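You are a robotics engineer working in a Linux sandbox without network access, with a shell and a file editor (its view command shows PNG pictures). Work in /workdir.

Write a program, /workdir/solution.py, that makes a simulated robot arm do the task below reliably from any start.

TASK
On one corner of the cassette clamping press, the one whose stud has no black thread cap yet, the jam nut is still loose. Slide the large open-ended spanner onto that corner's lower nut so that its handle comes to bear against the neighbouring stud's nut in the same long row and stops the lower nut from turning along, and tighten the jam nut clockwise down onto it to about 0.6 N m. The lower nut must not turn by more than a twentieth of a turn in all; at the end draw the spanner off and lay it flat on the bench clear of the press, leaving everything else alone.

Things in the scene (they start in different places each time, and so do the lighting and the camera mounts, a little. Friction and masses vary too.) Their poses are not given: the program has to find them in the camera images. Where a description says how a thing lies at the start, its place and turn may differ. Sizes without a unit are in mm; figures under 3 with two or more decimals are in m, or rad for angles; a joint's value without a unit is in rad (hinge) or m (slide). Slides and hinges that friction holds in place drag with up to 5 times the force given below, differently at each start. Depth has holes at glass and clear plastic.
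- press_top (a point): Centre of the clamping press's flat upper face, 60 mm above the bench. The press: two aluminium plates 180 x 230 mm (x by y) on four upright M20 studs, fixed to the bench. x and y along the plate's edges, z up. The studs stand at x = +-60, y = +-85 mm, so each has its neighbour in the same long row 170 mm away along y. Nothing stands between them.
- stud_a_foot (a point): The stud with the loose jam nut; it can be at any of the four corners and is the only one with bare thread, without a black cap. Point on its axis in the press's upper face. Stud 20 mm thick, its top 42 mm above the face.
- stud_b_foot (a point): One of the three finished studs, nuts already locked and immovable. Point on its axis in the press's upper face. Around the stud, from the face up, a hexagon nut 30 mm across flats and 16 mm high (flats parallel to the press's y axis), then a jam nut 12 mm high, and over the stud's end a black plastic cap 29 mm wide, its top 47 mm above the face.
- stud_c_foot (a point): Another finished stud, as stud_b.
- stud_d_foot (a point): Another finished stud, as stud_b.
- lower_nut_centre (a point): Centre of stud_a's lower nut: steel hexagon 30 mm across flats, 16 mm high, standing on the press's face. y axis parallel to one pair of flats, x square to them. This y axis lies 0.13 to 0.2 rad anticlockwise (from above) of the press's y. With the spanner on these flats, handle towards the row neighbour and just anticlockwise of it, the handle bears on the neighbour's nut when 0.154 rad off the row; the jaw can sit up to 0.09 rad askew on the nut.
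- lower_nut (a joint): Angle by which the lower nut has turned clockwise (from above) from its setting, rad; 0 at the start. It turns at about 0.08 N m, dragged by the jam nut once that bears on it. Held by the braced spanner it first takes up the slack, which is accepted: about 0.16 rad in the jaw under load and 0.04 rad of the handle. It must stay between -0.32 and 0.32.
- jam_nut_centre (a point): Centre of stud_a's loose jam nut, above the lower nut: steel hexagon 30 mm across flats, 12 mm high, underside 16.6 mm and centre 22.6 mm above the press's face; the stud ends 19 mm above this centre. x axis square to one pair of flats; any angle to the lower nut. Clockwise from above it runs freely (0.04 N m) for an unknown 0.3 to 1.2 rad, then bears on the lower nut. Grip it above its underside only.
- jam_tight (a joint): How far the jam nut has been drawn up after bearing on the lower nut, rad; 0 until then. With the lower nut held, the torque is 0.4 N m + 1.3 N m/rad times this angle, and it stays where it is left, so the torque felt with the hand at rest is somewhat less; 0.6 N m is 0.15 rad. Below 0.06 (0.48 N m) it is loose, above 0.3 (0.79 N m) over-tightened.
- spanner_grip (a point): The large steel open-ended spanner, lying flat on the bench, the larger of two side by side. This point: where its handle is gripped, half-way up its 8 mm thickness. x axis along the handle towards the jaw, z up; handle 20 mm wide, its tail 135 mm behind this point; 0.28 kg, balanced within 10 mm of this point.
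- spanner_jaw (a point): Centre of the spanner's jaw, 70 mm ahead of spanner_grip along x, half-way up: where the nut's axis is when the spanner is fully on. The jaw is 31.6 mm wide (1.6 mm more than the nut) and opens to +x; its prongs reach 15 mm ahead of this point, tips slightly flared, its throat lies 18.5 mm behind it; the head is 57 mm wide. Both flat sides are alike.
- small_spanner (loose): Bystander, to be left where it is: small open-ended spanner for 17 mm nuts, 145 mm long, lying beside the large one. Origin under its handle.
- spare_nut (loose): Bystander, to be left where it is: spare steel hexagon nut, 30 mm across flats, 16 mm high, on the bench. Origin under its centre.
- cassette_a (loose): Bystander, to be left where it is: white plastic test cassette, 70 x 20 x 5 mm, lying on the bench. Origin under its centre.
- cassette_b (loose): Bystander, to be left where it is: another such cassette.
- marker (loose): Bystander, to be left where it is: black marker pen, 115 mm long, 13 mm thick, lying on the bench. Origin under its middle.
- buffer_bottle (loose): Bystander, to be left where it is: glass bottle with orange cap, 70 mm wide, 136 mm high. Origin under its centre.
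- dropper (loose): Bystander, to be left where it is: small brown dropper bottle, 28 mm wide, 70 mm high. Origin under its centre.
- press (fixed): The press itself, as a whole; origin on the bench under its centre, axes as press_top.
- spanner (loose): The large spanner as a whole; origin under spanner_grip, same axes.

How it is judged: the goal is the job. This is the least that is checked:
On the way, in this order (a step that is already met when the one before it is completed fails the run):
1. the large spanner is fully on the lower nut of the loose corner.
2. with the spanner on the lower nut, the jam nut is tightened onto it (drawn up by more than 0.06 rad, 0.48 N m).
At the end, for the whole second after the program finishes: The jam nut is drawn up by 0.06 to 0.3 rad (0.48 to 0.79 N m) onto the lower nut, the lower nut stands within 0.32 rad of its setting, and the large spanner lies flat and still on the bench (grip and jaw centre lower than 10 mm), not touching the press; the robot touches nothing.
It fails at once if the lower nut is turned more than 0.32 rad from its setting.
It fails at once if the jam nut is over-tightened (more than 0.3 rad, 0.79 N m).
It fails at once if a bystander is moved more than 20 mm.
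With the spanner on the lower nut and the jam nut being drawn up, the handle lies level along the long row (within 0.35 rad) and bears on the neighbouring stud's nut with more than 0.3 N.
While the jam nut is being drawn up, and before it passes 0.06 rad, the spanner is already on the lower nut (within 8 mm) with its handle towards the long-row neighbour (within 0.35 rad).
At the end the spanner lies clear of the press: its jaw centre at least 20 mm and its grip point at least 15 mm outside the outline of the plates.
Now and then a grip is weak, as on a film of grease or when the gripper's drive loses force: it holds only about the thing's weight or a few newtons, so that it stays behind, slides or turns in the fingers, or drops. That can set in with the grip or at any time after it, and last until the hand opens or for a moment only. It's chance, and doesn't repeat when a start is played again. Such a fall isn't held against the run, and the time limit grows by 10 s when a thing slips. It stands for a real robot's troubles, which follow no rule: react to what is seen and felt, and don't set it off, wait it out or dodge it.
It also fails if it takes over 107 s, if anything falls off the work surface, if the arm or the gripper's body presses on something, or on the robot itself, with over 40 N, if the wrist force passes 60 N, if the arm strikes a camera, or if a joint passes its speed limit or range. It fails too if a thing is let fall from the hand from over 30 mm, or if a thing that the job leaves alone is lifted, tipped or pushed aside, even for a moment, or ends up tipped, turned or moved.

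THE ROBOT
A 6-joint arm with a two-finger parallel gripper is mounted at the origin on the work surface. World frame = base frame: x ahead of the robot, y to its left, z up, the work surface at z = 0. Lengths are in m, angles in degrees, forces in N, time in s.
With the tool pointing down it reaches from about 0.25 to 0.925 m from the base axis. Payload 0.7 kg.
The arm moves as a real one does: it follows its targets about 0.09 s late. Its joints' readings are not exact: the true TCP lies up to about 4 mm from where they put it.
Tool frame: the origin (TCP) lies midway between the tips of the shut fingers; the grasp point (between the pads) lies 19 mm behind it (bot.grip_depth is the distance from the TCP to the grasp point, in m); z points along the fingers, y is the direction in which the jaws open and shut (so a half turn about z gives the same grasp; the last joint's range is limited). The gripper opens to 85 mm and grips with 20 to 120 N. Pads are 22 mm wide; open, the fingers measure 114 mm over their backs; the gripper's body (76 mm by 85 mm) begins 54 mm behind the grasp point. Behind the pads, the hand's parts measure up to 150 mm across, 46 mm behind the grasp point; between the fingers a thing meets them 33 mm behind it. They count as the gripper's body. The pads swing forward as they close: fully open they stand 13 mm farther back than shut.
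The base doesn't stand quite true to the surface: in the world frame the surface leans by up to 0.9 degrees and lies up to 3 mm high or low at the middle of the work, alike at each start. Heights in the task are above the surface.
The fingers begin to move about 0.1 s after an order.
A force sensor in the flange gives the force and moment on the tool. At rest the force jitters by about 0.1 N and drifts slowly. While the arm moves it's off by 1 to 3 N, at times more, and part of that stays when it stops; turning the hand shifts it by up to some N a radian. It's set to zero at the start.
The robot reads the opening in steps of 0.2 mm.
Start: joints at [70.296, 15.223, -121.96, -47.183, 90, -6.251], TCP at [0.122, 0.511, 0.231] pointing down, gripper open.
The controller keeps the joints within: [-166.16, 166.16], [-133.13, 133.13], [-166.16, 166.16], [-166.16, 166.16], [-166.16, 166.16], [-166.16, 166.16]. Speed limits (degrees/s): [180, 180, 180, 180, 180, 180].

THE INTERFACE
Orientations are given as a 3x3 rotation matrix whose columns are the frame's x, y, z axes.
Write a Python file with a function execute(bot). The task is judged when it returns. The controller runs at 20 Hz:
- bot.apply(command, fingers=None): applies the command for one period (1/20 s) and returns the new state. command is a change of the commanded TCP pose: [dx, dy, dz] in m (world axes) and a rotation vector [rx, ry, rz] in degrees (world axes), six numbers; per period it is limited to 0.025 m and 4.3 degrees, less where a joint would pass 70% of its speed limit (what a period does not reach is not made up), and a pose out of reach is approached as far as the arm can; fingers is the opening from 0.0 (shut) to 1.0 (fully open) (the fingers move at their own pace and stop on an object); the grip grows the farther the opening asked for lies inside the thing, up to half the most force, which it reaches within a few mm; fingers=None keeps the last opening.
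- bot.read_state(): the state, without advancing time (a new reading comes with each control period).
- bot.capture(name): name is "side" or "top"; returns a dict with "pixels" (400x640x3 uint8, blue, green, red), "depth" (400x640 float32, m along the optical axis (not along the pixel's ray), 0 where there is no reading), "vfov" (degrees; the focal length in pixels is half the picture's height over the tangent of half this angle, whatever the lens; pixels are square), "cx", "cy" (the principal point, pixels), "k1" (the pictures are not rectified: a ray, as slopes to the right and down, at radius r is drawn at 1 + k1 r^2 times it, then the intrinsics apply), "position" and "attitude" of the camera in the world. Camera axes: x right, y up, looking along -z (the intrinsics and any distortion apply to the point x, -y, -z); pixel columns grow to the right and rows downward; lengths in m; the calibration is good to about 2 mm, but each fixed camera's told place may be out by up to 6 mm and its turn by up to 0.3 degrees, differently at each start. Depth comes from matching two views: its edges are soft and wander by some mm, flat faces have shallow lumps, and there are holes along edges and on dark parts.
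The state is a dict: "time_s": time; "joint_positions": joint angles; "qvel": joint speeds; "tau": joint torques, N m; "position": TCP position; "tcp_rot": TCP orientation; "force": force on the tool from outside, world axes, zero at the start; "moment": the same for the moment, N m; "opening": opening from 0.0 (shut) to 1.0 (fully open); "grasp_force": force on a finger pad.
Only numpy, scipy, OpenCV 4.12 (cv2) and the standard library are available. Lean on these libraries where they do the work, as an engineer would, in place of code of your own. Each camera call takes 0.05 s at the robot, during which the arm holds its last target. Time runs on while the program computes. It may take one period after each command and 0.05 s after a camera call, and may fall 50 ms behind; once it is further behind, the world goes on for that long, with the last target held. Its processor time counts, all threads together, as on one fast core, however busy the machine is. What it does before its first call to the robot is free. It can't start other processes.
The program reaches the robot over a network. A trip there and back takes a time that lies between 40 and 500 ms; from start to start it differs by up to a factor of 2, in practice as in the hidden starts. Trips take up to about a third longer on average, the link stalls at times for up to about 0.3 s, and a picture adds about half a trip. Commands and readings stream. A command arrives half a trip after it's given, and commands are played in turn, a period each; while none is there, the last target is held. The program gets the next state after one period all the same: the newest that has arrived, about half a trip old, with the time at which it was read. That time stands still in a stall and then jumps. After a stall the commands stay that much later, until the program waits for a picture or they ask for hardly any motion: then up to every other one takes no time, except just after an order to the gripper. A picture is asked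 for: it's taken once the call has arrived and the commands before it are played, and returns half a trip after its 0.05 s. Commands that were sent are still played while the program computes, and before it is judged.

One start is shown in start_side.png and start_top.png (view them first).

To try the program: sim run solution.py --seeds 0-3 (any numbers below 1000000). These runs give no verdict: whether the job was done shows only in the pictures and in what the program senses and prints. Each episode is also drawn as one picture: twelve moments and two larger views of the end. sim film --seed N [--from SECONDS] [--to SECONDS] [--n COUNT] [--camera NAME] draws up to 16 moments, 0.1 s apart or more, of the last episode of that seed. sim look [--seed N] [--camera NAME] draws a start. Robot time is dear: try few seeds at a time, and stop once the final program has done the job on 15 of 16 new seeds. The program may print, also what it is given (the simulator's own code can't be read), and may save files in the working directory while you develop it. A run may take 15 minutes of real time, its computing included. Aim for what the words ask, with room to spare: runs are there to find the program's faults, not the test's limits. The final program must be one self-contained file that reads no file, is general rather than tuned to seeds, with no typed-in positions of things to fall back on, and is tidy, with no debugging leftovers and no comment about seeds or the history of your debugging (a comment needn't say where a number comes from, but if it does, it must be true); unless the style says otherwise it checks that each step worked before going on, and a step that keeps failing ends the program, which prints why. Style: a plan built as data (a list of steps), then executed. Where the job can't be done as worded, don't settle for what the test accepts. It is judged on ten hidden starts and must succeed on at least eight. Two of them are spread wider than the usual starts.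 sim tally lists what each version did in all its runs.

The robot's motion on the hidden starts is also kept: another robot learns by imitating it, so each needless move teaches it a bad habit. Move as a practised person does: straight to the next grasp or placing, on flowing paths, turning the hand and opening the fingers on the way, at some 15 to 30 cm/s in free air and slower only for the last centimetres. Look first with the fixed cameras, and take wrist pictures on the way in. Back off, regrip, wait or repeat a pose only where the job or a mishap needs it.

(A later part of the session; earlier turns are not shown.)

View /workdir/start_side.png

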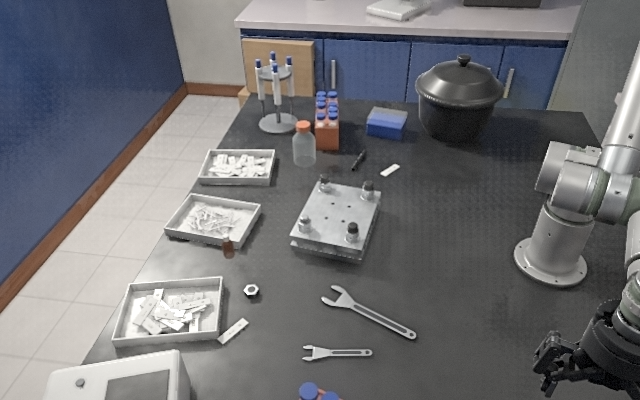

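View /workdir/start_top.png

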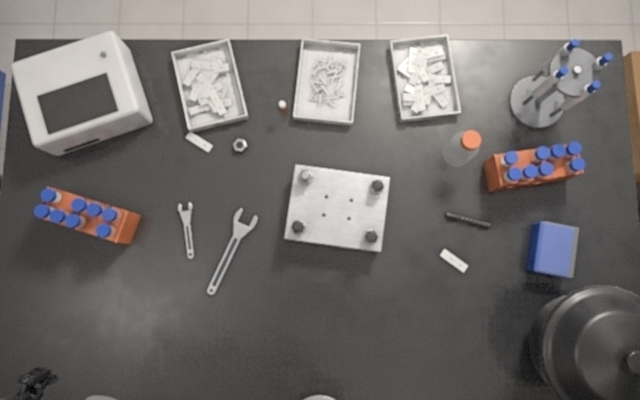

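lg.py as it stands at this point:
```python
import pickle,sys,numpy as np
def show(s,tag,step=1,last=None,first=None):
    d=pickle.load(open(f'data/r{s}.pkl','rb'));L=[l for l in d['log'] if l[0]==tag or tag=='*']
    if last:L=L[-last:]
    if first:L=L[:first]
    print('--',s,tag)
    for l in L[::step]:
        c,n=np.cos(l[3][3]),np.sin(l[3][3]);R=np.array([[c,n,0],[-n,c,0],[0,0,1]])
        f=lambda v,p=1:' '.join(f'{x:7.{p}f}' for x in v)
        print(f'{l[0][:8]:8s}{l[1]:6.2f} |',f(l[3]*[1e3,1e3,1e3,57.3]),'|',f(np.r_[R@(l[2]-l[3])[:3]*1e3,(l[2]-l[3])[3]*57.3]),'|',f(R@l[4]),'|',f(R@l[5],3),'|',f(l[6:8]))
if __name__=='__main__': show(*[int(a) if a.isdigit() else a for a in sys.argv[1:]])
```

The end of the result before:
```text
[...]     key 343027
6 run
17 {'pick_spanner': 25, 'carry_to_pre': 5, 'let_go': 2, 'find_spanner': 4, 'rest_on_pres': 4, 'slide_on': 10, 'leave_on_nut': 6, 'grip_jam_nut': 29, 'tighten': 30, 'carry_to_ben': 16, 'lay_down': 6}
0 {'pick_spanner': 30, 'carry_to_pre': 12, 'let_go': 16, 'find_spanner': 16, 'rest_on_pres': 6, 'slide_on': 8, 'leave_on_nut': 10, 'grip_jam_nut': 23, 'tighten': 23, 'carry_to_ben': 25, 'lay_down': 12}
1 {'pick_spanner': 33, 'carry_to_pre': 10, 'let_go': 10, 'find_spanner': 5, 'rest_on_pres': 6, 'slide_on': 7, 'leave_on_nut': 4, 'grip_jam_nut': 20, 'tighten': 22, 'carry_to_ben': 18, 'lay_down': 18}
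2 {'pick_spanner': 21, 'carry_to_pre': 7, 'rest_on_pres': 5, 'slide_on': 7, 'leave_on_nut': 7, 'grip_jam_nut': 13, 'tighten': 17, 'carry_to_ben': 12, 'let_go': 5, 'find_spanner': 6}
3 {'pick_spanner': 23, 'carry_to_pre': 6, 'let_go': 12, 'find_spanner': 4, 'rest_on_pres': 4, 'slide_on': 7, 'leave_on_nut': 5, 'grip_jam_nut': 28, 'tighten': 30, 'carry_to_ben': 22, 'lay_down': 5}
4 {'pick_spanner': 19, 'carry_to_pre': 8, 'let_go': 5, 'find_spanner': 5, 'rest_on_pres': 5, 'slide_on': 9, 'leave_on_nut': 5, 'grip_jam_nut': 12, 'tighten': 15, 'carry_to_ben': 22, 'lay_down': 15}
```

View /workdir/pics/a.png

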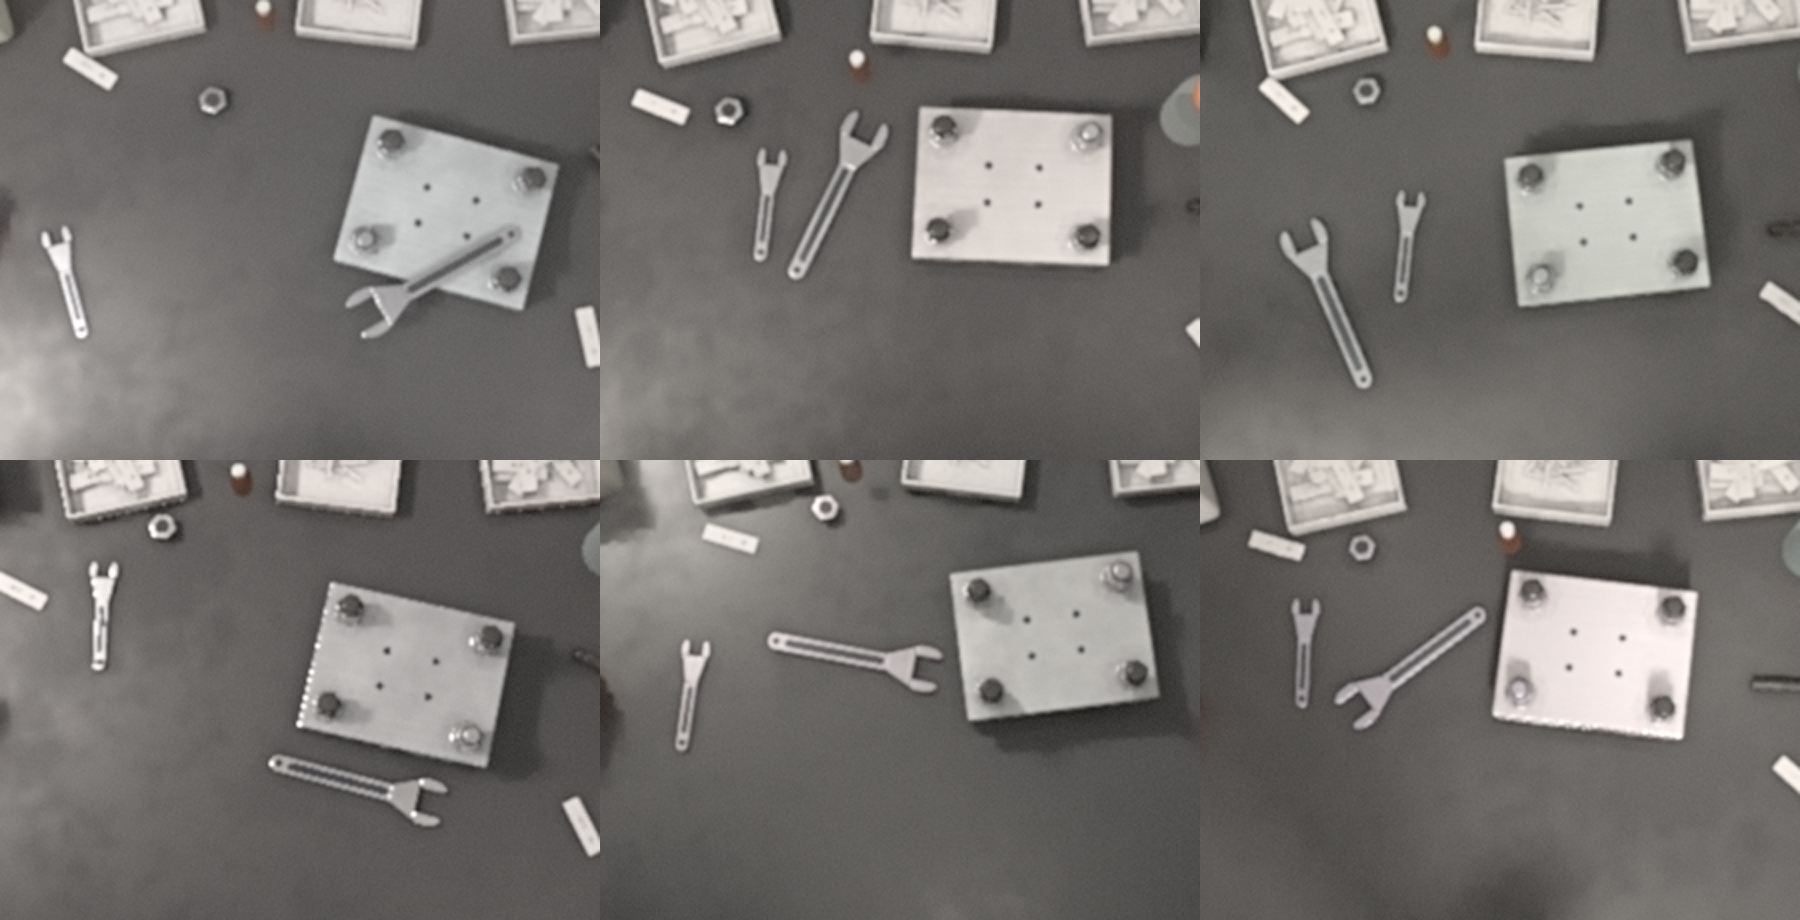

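```bash
cd /workdir; python3 lg.py 0 '*' 1 | awk '($2>37.7 && $2<38.6)||($2>49.6 && $2<50.3)';python3 lg.py 3 '*' 3 | awk '($2>17.9 && $2<22.8)'; python3 lg.py 0 grip_jam_nut 2 46;python3 lg.py 17 grip_jam_nut 1 22
```

```text
pick_spa 37.74 |   605.4  -122.5    62.3   -83.9 |     0.3    -0.2     0.8    -0.0 |    15.1    -2.2     0.9 |  -0.068  -0.517  -0.147 |    28.7     0.0
pick_spa 37.79 |   605.3  -122.5    62.2   -83.9 |     0.3    -0.2     0.9    -0.0 |    14.9    -2.0     0.7 |  -0.070  -0.510  -0.144 |    25.6     0.0
pick_spa 37.83 |   605.3  -122.5    62.1   -83.9 |     0.3    -0.2     1.0    -0.0 |    14.6    -1.8     0.8 |  -0.062  -0.504  -0.138 |    23.5     0.0
pick_spa 37.89 |   605.1  -122.7    62.2   -83.9 |     0.2     0.1     0.9    -0.0 |    12.1   -11.3    19.0 |  -1.720  -0.096  -0.093 |    17.6    59.0
carry_to 37.94 |   605.1  -122.7    62.2   -83.9 |     0.2     0.1     0.9    -0.0 |    11.8   -11.1    18.6 |  -1.780   0.009  -0.100 |    17.6    58.3
carry_to 37.98 |   605.1  -122.7    62.2   -83.9 |     0.1     0.1     1.0    -0.0 |    12.1   -11.0    18.2 |  -1.784  -0.011  -0.108 |    17.6    58.3
carry_to 38.02 |   605.1  -122.7    62.2   -83.9 |    -0.1     0.1     1.2    -0.0 |    11.8   -11.3    18.3 |  -1.788  -0.011  -0.110 |    17.6    58.3
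carry_to 38.08 |   605.0  -122.7    62.0   -83.9 |    -0.5     0.2     1.8    -0.0 |    14.8    -4.4     1.8 |  -0.478  -0.599  -0.066 |    17.4    60.0
carry_to 38.14 |   604.9  -122.6    62.0   -83.9 |    -1.2     0.2     2.3    -0.0 |    14.4    -4.0    -0.7 |  -0.434  -0.469  -0.073 |    19.3    16.0
carry_to 38.19 |   604.9  -122.6    62.0   -83.9 |    -1.7     0.2     2.7    -0.0 |    15.3    -2.6     0.4 |  -0.246  -0.557  -0.074 |    19.5    10.3
carry_to 38.24 |   604.9  -122.6    62.0   -83.9 |    -2.0     0.2     2.9    -0.0 |    15.7    -1.9     0.9 |  -0.100  -0.619  -0.077 |    19.5    10.3
carry_to 38.29 |   604.9  -122.6    61.9   -83.9 |    -2.1     0.3     3.1     0.0 |    15.1    -0.5     0.6 |   0.149  -0.624  -0.078 |    19.5    10.4
let_go   38.34 |   604.8  -122.2    61.9   -83.9 |    -1.7     0.3     3.1     0.0 |    15.5     0.5     0.0 |   0.300  -0.618  -0.064 |    19.5    10.0
let_go   38.38 |   604.8  -121.7    62.2   -83.9 |    -1.2     0.3     2.8     0.0 |    15.3    -0.9     0.2 |   0.085  -0.572  -0.076 |    19.5     9.8
let_go   38.44 |   604.7  -120.9    62.9   -83.9 |    -0.5     0.3     2.1     0.0 |    15.2    -1.3    -0.4 |  -0.065  -0.555  -0.097 |    19.5     9.1
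let_go   38.49 |   604.7  -120.5    63.6   -83.9 |     0.0     0.3     1.4    -0.0 |    14.1    -2.1    -0.6 |  -0.135  -0.505  -0.086 |    19.5     8.5
let_go   38.53 |   604.6  -120.2    64.0   -83.9 |     0.2     0.2     1.0    -0.0 |    13.9    -2.4    -0.4 |  -0.189  -0.500  -0.107 |    19.5     8.0
let_go   38.59 |   604.6  -120.1    64.5   -83.9 |     0.4     0.2     0.5    -0.0 |    14.4    -2.7    -0.9 |  -0.260  -0.486  -0.115 |    19.5     7.4
pick_spa 49.65 |   605.0  -122.8    61.8    96.0 |    -0.6    -0.9     1.3     0.0 |     0.2     4.9    -1.0 |   0.672   0.083   0.096 |    17.6    59.4
carry_to 49.70 |   604.9  -122.8    62.3    96.0 |    -0.6    -1.0     0.8     0.0 |    -1.0     1.2    -5.2 |  -0.155   0.173   0.088 |    17.6    59.5
carry_to 49.74 |   604.9  -122.8    62.4    96.0 |    -0.6    -1.0     0.8     0.0 |    -0.6     1.0    -6.0 |  -0.181   0.189   0.079 |    17.6    59.4
carry_to 49.80 |   604.9  -122.8    62.4    96.0 |    -0.4    -1.0     1.0     0.0 |    -0.8     1.1    -5.7 |  -0.164   0.188   0.096 |    17.6    59.4
carry_to 49.84 |   604.9  -122.7    62.5    96.0 |    -0.0    -1.0     1.4     0.0 |     0.6     2.9    -3.6 |   0.171  -0.026   0.119 |    17.6    57.8
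carry_to 49.90 |   605.0  -122.7    62.7    96.0 |     0.7    -0.9     1.6     0.0 |     0.3     5.1    -1.5 |   0.600  -0.013   0.099 |    19.0    21.1
carry_to 49.94 |   605.0  -122.8    62.8    96.0 |     1.2    -0.9     1.9     0.0 |     0.1     5.5    -1.3 |   0.704   0.003   0.086 |    19.3    17.2
carry_to 50.00 |   605.0  -122.8    63.0    96.0 |     1.5    -0.9     1.9     0.0 |     0.1     5.8    -1.2 |   0.779  -0.007   0.097 |    19.3    16.5
carry_to 50.05 |   605.0  -122.8    63.3    96.0 |     1.7    -0.9     1.7     0.0 |     1.0     5.7    -1.7 |   0.833  -0.009   0.079 |    19.3    16.0
let_go   50.10 |   605.0  -122.8    63.6    96.0 |     1.7    -0.9     1.4     0.0 |     0.7     5.9    -1.6 |   0.913   0.007   0.083 |    19.3    15.5
let_go   50.15 |   605.0  -122.8    64.1    96.0 |     1.7    -0.9     0.9     0.0 |     0.6     7.8    -1.4 |   1.128  -0.007   0.077 |    19.3    14.7
let_go   50.20 |   605.1  -122.8    64.7    95.9 |     1.7    -0.8     0.3     0.1 |     0.9     9.1    -1.8 |   1.303  -0.011   0.070 |    19.3    13.8
let_go   50.24 |   605.1  -122.8    65.0    95.9 |     1.7    -0.8     0.0     0.1 |     0.9     9.7    -1.3 |   1.387  -0.018   0.068 |    19.3    13.1
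pick_spa 18.00 |   530.9   100.0     2.5    80.6 |    -0.5     0.9     0.6     0.0 |     0.9    -0.9    -3.0 |  -0.111  -0.129  -0.023 |    18.3    34.2
carry_to 18.16 |   531.2   100.1     3.9    80.6 |    -0.6     1.2     0.3     0.0 |    -0.9    -0.5    -2.8 |  -0.019   0.039  -0.002 |    17.4    59.8
carry_to 18.29 |   530.5   100.0     3.6    80.6 |    -0.4     0.5    13.0     0.0 |    -0.2    -0.8    -2.8 |  -0.014   0.012  -0.002 |    17.4    59.2
carry_to 18.46 |   529.4    99.9     8.1    80.6 |    -0.1    -0.5    26.5     0.0 |     0.4     0.1    -5.1 |   0.019   0.070   0.003 |    16.9    59.2
let_go   18.60 |   529.7    99.9    26.5    80.6 |    -0.2    -0.3     9.8     0.0 |     1.1    -0.5    -2.9 |   0.026   0.049   0.004 |    16.9    59.3
let_go   18.76 |   531.2   100.0    38.5    80.6 |    -0.6     1.2    -2.0     0.0 |    -0.1     0.0    -3.2 |   0.004   0.051   0.000 |    16.9    59.3
let_go   18.90 |   530.5   100.0    38.1    80.6 |    -0.4     0.5     8.0     0.0 |     0.0    -0.4    -3.2 |   0.012   0.046  -0.006 |    16.9    59.3
let_go   19.05 |   529.3    99.9    38.1    80.6 |    -0.1    -0.7    38.9     0.0 |     0.1    -0.2    -4.6 |   0.001   0.046  -0.003 |    16.9    59.2
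let_go   19.20 |   527.9    99.8    55.0    80.6 |     0.3    -2.0    62.2     0.0 |    -0.4    -1.2    -5.3 |  -0.017   0.037   0.001 |    16.9    59.2
let_go   19.34 |   525.2    99.5    88.4    80.6 |     0.9    -4.6    69.3     0.0 |    -1.1     1.0    -4.2 |   0.045   0.053  -0.012 |    16.9    59.2
let_go   19.50 |   525.6    99.5   131.7    80.6 |     1.8    -0.8    62.0     0.0 |    -1.3    -1.4    -5.0 |   0.000   0.051  -0.003 |    16.9    59.3
let_go   19.65 |   525.5    99.5   171.6    80.6 |     7.1    17.6    38.3     0.0 |     1.0    -1.2    -1.5 |  -0.029   0.047  -0.006 |    16.9    59.3
let_go   19.80 |   519.4   101.2   202.1    80.3 |    12.8    34.4     0.5     0.3 |    -1.5    -2.9    -1.6 |  -0.055   0.096  -0.001 |    16.9    59.3
let_go   19.96 |   498.4   111.8   209.3    80.3 |     8.0    19.3   -35.2     0.3 |    -1.1     2.4    -1.4 |   0.089   0.034  -0.004 |    16.9    59.3
let_go   20.11 |   483.9   119.3   194.8    80.4 |     3.0     3.9   -57.4     0.2 |    -1.2     0.5    -2.9 |   0.092   0.022  -0.004 |    16.9    59.3
let_go   20.25 |   481.6   120.5   163.1    80.4 |     2.2     1.5   -56.2     0.2 |    -1.6    -0.6    -2.6 |   0.020   0.047  -0.011 |    16.9    59.3
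let_go   20.40 |   481.2   120.5   126.3    80.4 |     2.3     1.1   -35.0     0.2 |    -0.8     1.0    -4.5 |  -0.008   0.043  -0.002 |    16.9    59.2
let_go   20.56 |   480.5   120.5   100.0    80.4 |     2.4     0.5   -17.9     0.2 |     0.2    -1.1    -3.2 |   0.001   0.038  -0.003 |    16.9    59.2
let_go   20.70 |   481.3   120.6    89.6    80.3 |     2.2     1.2   -16.4     0.2 |    -1.5     1.4    -2.7 |   0.009   0.051   0.005 |    16.9    59.3
let_go   20.86 |   481.3   122.0    79.6    80.5 |     0.8     1.0   -15.4     0.1 |    -0.8    -0.4    -2.6 |   0.014   0.039  -0.003 |    16.9    59.3
let_go   20.99 |   480.9   122.8    70.8    80.5 |     0.1     0.4   -15.5     0.0 |     0.1     0.6    -2.7 |   0.017   0.039   0.005 |    16.9    59.3
let_go   21.16 |   480.7   123.2    60.3    80.6 |    -0.2     0.1   -14.0    -0.0 |    -0.4    -0.6    -2.7 |   0.012   0.043  -0.010 |    16.9    59.3
let_go   21.31 |   480.6   123.3    51.2    80.6 |    -0.3     0.1   -13.8    -0.0 |     0.1    -0.2    -3.3 |   0.010   0.039  -0.007 |    16.9    59.3
let_go   21.45 |   480.5   123.3    42.7    80.6 |    -0.3    -0.0   -14.3    -0.0 |     0.4     0.7    -2.3 |   0.007   0.040   0.001 |    16.9    59.3
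let_go   21.60 |   480.0   123.2    33.6    80.6 |    -0.2    -0.5   -14.1    -0.0 |    -0.1     1.0    -1.9 |   0.008   0.040   0.003 |    16.9    59.3
let_go   21.75 |   479.2   123.1    24.4    80.6 |     0.1    -1.3   -13.5    -0.0 |     0.0     1.2    -2.3 |   0.021   0.037   0.002 |    16.9    59.3
let_go   21.90 |   478.2   123.0    15.2    80.6 |     0.4    -2.3    -9.7    -0.0 |     0.1     0.0    -3.5 |   0.030   0.050   0.003 |    16.9    59.3
let_go   22.05 |   479.2   123.1     7.8    80.6 |     0.0    -1.3    -3.2    -0.0 |     0.3    -0.5    -3.7 |   0.001   0.035  -0.006 |    16.9    59.3
let_go   22.21 |   480.1   123.3     5.1    80.6 |    -0.2    -0.4    -2.3    -0.0 |    -0.7     0.3    -0.9 |   0.060   0.036   0.015 |    16.9    59.6
let_go   22.35 |   481.0   123.4     5.0    80.6 |    -0.5     0.4    -2.5    -0.0 |    -0.5     2.5     5.8 |   0.328   0.107   0.012 |    16.9    60.3
let_go   22.50 |   482.1   123.5     4.9    80.6 |    -0.8     1.5    -2.4    -0.0 |    -1.3     3.4    11.6 |   0.579   0.187   0.029 |    16.9    61.3
let_go   22.65 |   482.0   123.5     4.6    80.6 |    -0.8     1.4    -2.1    -0.0 |    -0.7     0.2     0.4 |   0.015   0.016   0.000 |    22.8     0.0
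-- 0 grip_jam_nut
grip_jam 28.19 |   614.2  -195.3    81.2     6.1 |    -0.7    -0.3    -2.1    -0.0 |     4.7    -6.9    -0.3 |  -0.236  -0.165  -0.076 |    51.9     0.0
grip_jam 28.27 |   614.0  -195.3    79.7     6.1 |    -0.5    -0.2    -0.6    -0.0 |     4.5    -6.5     0.0 |  -0.221  -0.149  -0.068 |    51.9     0.0
grip_jam 28.39 |   613.9  -195.4    79.6     6.1 |    -0.4    -0.1    -0.5    -0.0 |     5.1    -6.3     0.4 |  -0.211  -0.180  -0.073 |    51.9     0.0
grip_jam 28.42 |   613.9  -195.4    79.6     6.1 |    -0.4    -0.1    -0.5    -0.0 |     4.8    -6.1     0.8 |  -0.219  -0.170  -0.070 |    51.9     0.0
grip_jam 28.42 |   613.9  -195.4    79.6     6.1 |    -0.4    -0.1    -0.5    -0.0 |     4.8    -6.1     0.8 |  -0.219  -0.170  -0.070 |    51.9     0.0
grip_jam 28.69 |   613.6  -195.3    79.4     6.1 |    -0.1    -0.2    -0.3     0.0 |     5.5    -6.3     0.3 |  -0.223  -0.192  -0.079 |    47.4     0.0
grip_jam 28.79 |   613.6  -195.3    79.4     6.1 |    -0.1    -0.3    -0.3     0.0 |     5.7    -6.1     0.4 |  -0.210  -0.194  -0.069 |    47.4     0.0
grip_jam 28.89 |   613.6  -195.3    79.4     6.1 |    -0.1    -0.3    -0.3     0.0 |     5.8    -6.3     0.4 |  -0.207  -0.184  -0.076 |    46.3     0.0
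grip_jam 28.99 |   613.6  -195.3    79.4     6.1 |    -0.1    -0.3    -0.3     0.0 |     5.7    -6.3     0.5 |  -0.203  -0.182  -0.077 |    45.8     0.0
grip_jam 29.07 |   613.6  -195.3    79.4     6.1 |    -0.1    -0.3    -0.3     0.0 |     5.8    -6.4     0.4 |  -0.203  -0.183  -0.072 |    45.8     0.0
grip_jam 29.18 |   613.6  -195.3    79.4     6.1 |    -0.1    -0.3    -0.3     0.0 |     5.1    -6.1     0.3 |  -0.209  -0.180  -0.079 |    45.8     0.0
grip_jam 29.27 |   613.6  -195.3    79.4     6.1 |    -0.1    -0.3    -0.3     0.0 |     5.6    -6.4     0.3 |  -0.215  -0.190  -0.078 |    43.9     0.0
grip_jam 29.38 |   613.6  -195.2    79.4     6.1 |    -0.1    -0.3    -0.3    -0.0 |     5.2    -4.8     1.3 |   0.163  -0.124  -0.065 |    41.6     0.9
grip_jam 29.48 |   613.6  -194.9    79.3     6.1 |    -0.1     0.1    -0.2    -0.0 |     4.4    -0.3     5.6 |   1.052   0.070  -0.062 |    40.2     3.1
grip_jam 29.59 |   613.6  -194.7    79.3     6.1 |    -0.2     1.6    -0.2    -0.0 |     2.7     1.0     7.1 |   1.301   0.241  -0.034 |    39.9     3.6
grip_jam 29.69 |   613.6  -194.7    79.3     6.1 |    -0.2     3.1    -0.2    -0.0 |     3.1     0.8     6.9 |   1.297   0.235  -0.042 |    39.9     3.6
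grip_jam 29.79 |   613.7  -194.4    79.3     6.1 |    -0.3     3.0    -0.2    -0.0 |     1.7     5.7     9.1 |   1.940   0.495  -0.004 |    39.0     5.1
grip_jam 29.88 |   613.7  -194.0    79.2     6.1 |    -0.3     2.6    -0.1    -0.0 |     1.4     9.5    13.4 |   2.942   0.588  -0.004 |    37.6     7.7
grip_jam 29.99 |   613.6  -193.2    79.1     6.0 |    -0.3     1.8    -0.0     0.0 |     0.7    12.7    18.2 |   3.666   0.683   0.002 |    35.7     9.5
grip_jam 30.08 |   613.5  -192.9    79.0     5.9 |    -0.2     1.5     0.1     0.1 |     4.4     6.3    12.3 |   2.472  -0.001  -0.068 |    35.7     6.6
grip_jam 30.15 |   613.3  -192.8    78.9     5.9 |    -0.1     1.3     0.2     0.2 |     5.0     3.0     9.5 |   1.785  -0.177  -0.077 |    35.7     4.9
grip_jam 30.15 |   613.3  -192.8    78.9     5.9 |    -0.1     1.3     0.2     0.2 |     5.0     3.0     9.5 |   1.785  -0.177  -0.077 |    35.7     4.9
grip_jam 30.38 |   612.8  -191.6    78.4     5.9 |     0.3     0.2     0.7     0.2 |     3.8    11.0    14.3 |   3.203   0.278  -0.065 |    32.2    11.4
-- 17 grip_jam_nut
grip_jam 27.23 |   485.2   -17.7    79.4    -5.3 |    -0.1    -0.3    -0.3    -0.0 |     2.8    -1.1     0.7 |   0.009   0.131   0.123 |    47.9     0.0
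grip_jam 27.27 |   485.2   -17.7    79.4    -5.3 |    -0.1    -0.3    -0.3    -0.0 |     2.5    -1.1     1.2 |   0.005   0.123   0.109 |    46.3     0.0
grip_jam 27.32 |   485.2   -17.7    79.4    -5.3 |    -0.1    -0.3    -0.3    -0.0 |     2.9    -1.2     0.9 |  -0.005   0.134   0.105 |    46.0     0.0
grip_jam 27.38 |   485.2   -17.7    79.4    -5.3 |    -0.1    -0.3    -0.3    -0.0 |     2.9    -0.9     1.1 |  -0.006   0.135   0.119 |    44.9     0.0
grip_jam 27.43 |   485.2   -17.7    79.4    -5.3 |    -0.1    -0.3    -0.3    -0.0 |     2.7    -1.0     1.2 |   0.000   0.129   0.119 |    43.5     0.0
grip_jam 27.48 |   485.2   -17.8    79.4    -5.3 |    -0.1    -0.3    -0.3    -0.0 |     2.8    -1.1     0.8 |   0.002   0.141   0.111 |    42.0     0.0
grip_jam 27.53 |   485.2   -17.8    79.4    -5.3 |    -0.1    -0.3    -0.3    -0.0 |     3.0    -1.9     1.7 |  -0.186   0.156   0.105 |    40.6     0.5
grip_jam 27.57 |   485.2   -18.0    79.4    -5.3 |    -0.1    -0.1    -0.3    -0.0 |     2.6    -2.5     2.6 |  -0.363   0.190   0.108 |    40.2     0.8
grip_jam 27.63 |   485.2   -18.4    79.5    -5.3 |    -0.1     0.3    -0.4     0.0 |     1.7    -5.4     3.5 |  -0.866   0.407   0.089 |    39.0     2.2
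grip_jam 27.68 |   485.2   -18.9    79.6    -5.3 |    -0.2     0.0    -0.5     0.0 |     0.2    -8.6     5.7 |  -1.525   0.650   0.101 |    37.6     3.8
grip_jam 27.73 |   485.2   -19.4    79.7    -5.3 |    -0.2    -0.3    -0.6     0.0 |    -1.0   -12.1     8.1 |  -2.221   0.912   0.085 |    36.4     5.6
grip_jam 27.78 |   485.2   -19.9    79.7    -5.3 |    -0.3    -0.6    -0.6     0.0 |    -2.6   -15.4    10.7 |  -2.917   1.173   0.067 |    35.0     7.3
grip_jam 27.83 |   485.2   -20.1    79.8    -5.3 |    -0.2    -1.1    -0.7     0.0 |    -2.1   -16.3    11.3 |  -3.200   1.078   0.071 |    34.3     8.0
grip_jam 27.88 |   485.2   -20.2    79.8    -5.3 |    -0.2    -1.3    -0.7     0.0 |    -1.9   -16.8    10.4 |  -3.213   1.023   0.079 |    34.3     8.1
grip_jam 27.93 |   485.1   -20.2    79.8    -5.3 |    -0.2    -1.2    -0.7    -0.0 |    -0.7   -14.8    10.2 |  -2.872   1.002   0.090 |    34.3     7.2
grip_jam 27.98 |   485.1   -20.5    79.8    -5.2 |    -0.2    -0.9    -0.7    -0.1 |    -0.5   -11.3     8.8 |  -2.085   0.861   0.092 |    34.3     5.2
grip_jam 28.02 |   485.0   -20.6    79.8    -5.2 |    -0.2    -0.9    -0.7    -0.1 |    -0.8    -9.7     8.9 |  -1.855   0.830   0.084 |    34.3     4.5
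grip_jam 28.07 |   485.0   -20.6    79.7    -5.2 |    -0.2    -0.8    -0.6    -0.1 |    -0.9    -9.4     9.1 |  -1.795   0.833   0.069 |    34.3     4.4
grip_jam 28.13 |   485.1   -20.9    79.8    -5.1 |    -0.2    -0.5    -0.7    -0.1 |    -3.4   -15.0    12.1 |  -2.972   1.216   0.048 |    32.9     7.4
grip_jam 28.18 |   485.1   -21.5    79.9    -5.2 |    -0.3     0.1    -0.8    -0.1 |    -3.8   -17.9    13.8 |  -3.458   1.424   0.032 |    31.7     8.5
grip_jam 28.23 |   485.2   -21.7    80.0    -5.2 |    -0.4     0.3    -0.9    -0.1 |    -6.7   -15.8    18.1 |  -3.062   1.990   0.093 |    30.3    28.3
grip_jam 28.28 |   485.2   -21.8    80.1    -5.2 |    -0.4     0.3    -1.0    -0.1 |    -8.4   -16.1    22.1 |  -3.094   2.199   0.084 |    29.4    50.9
```

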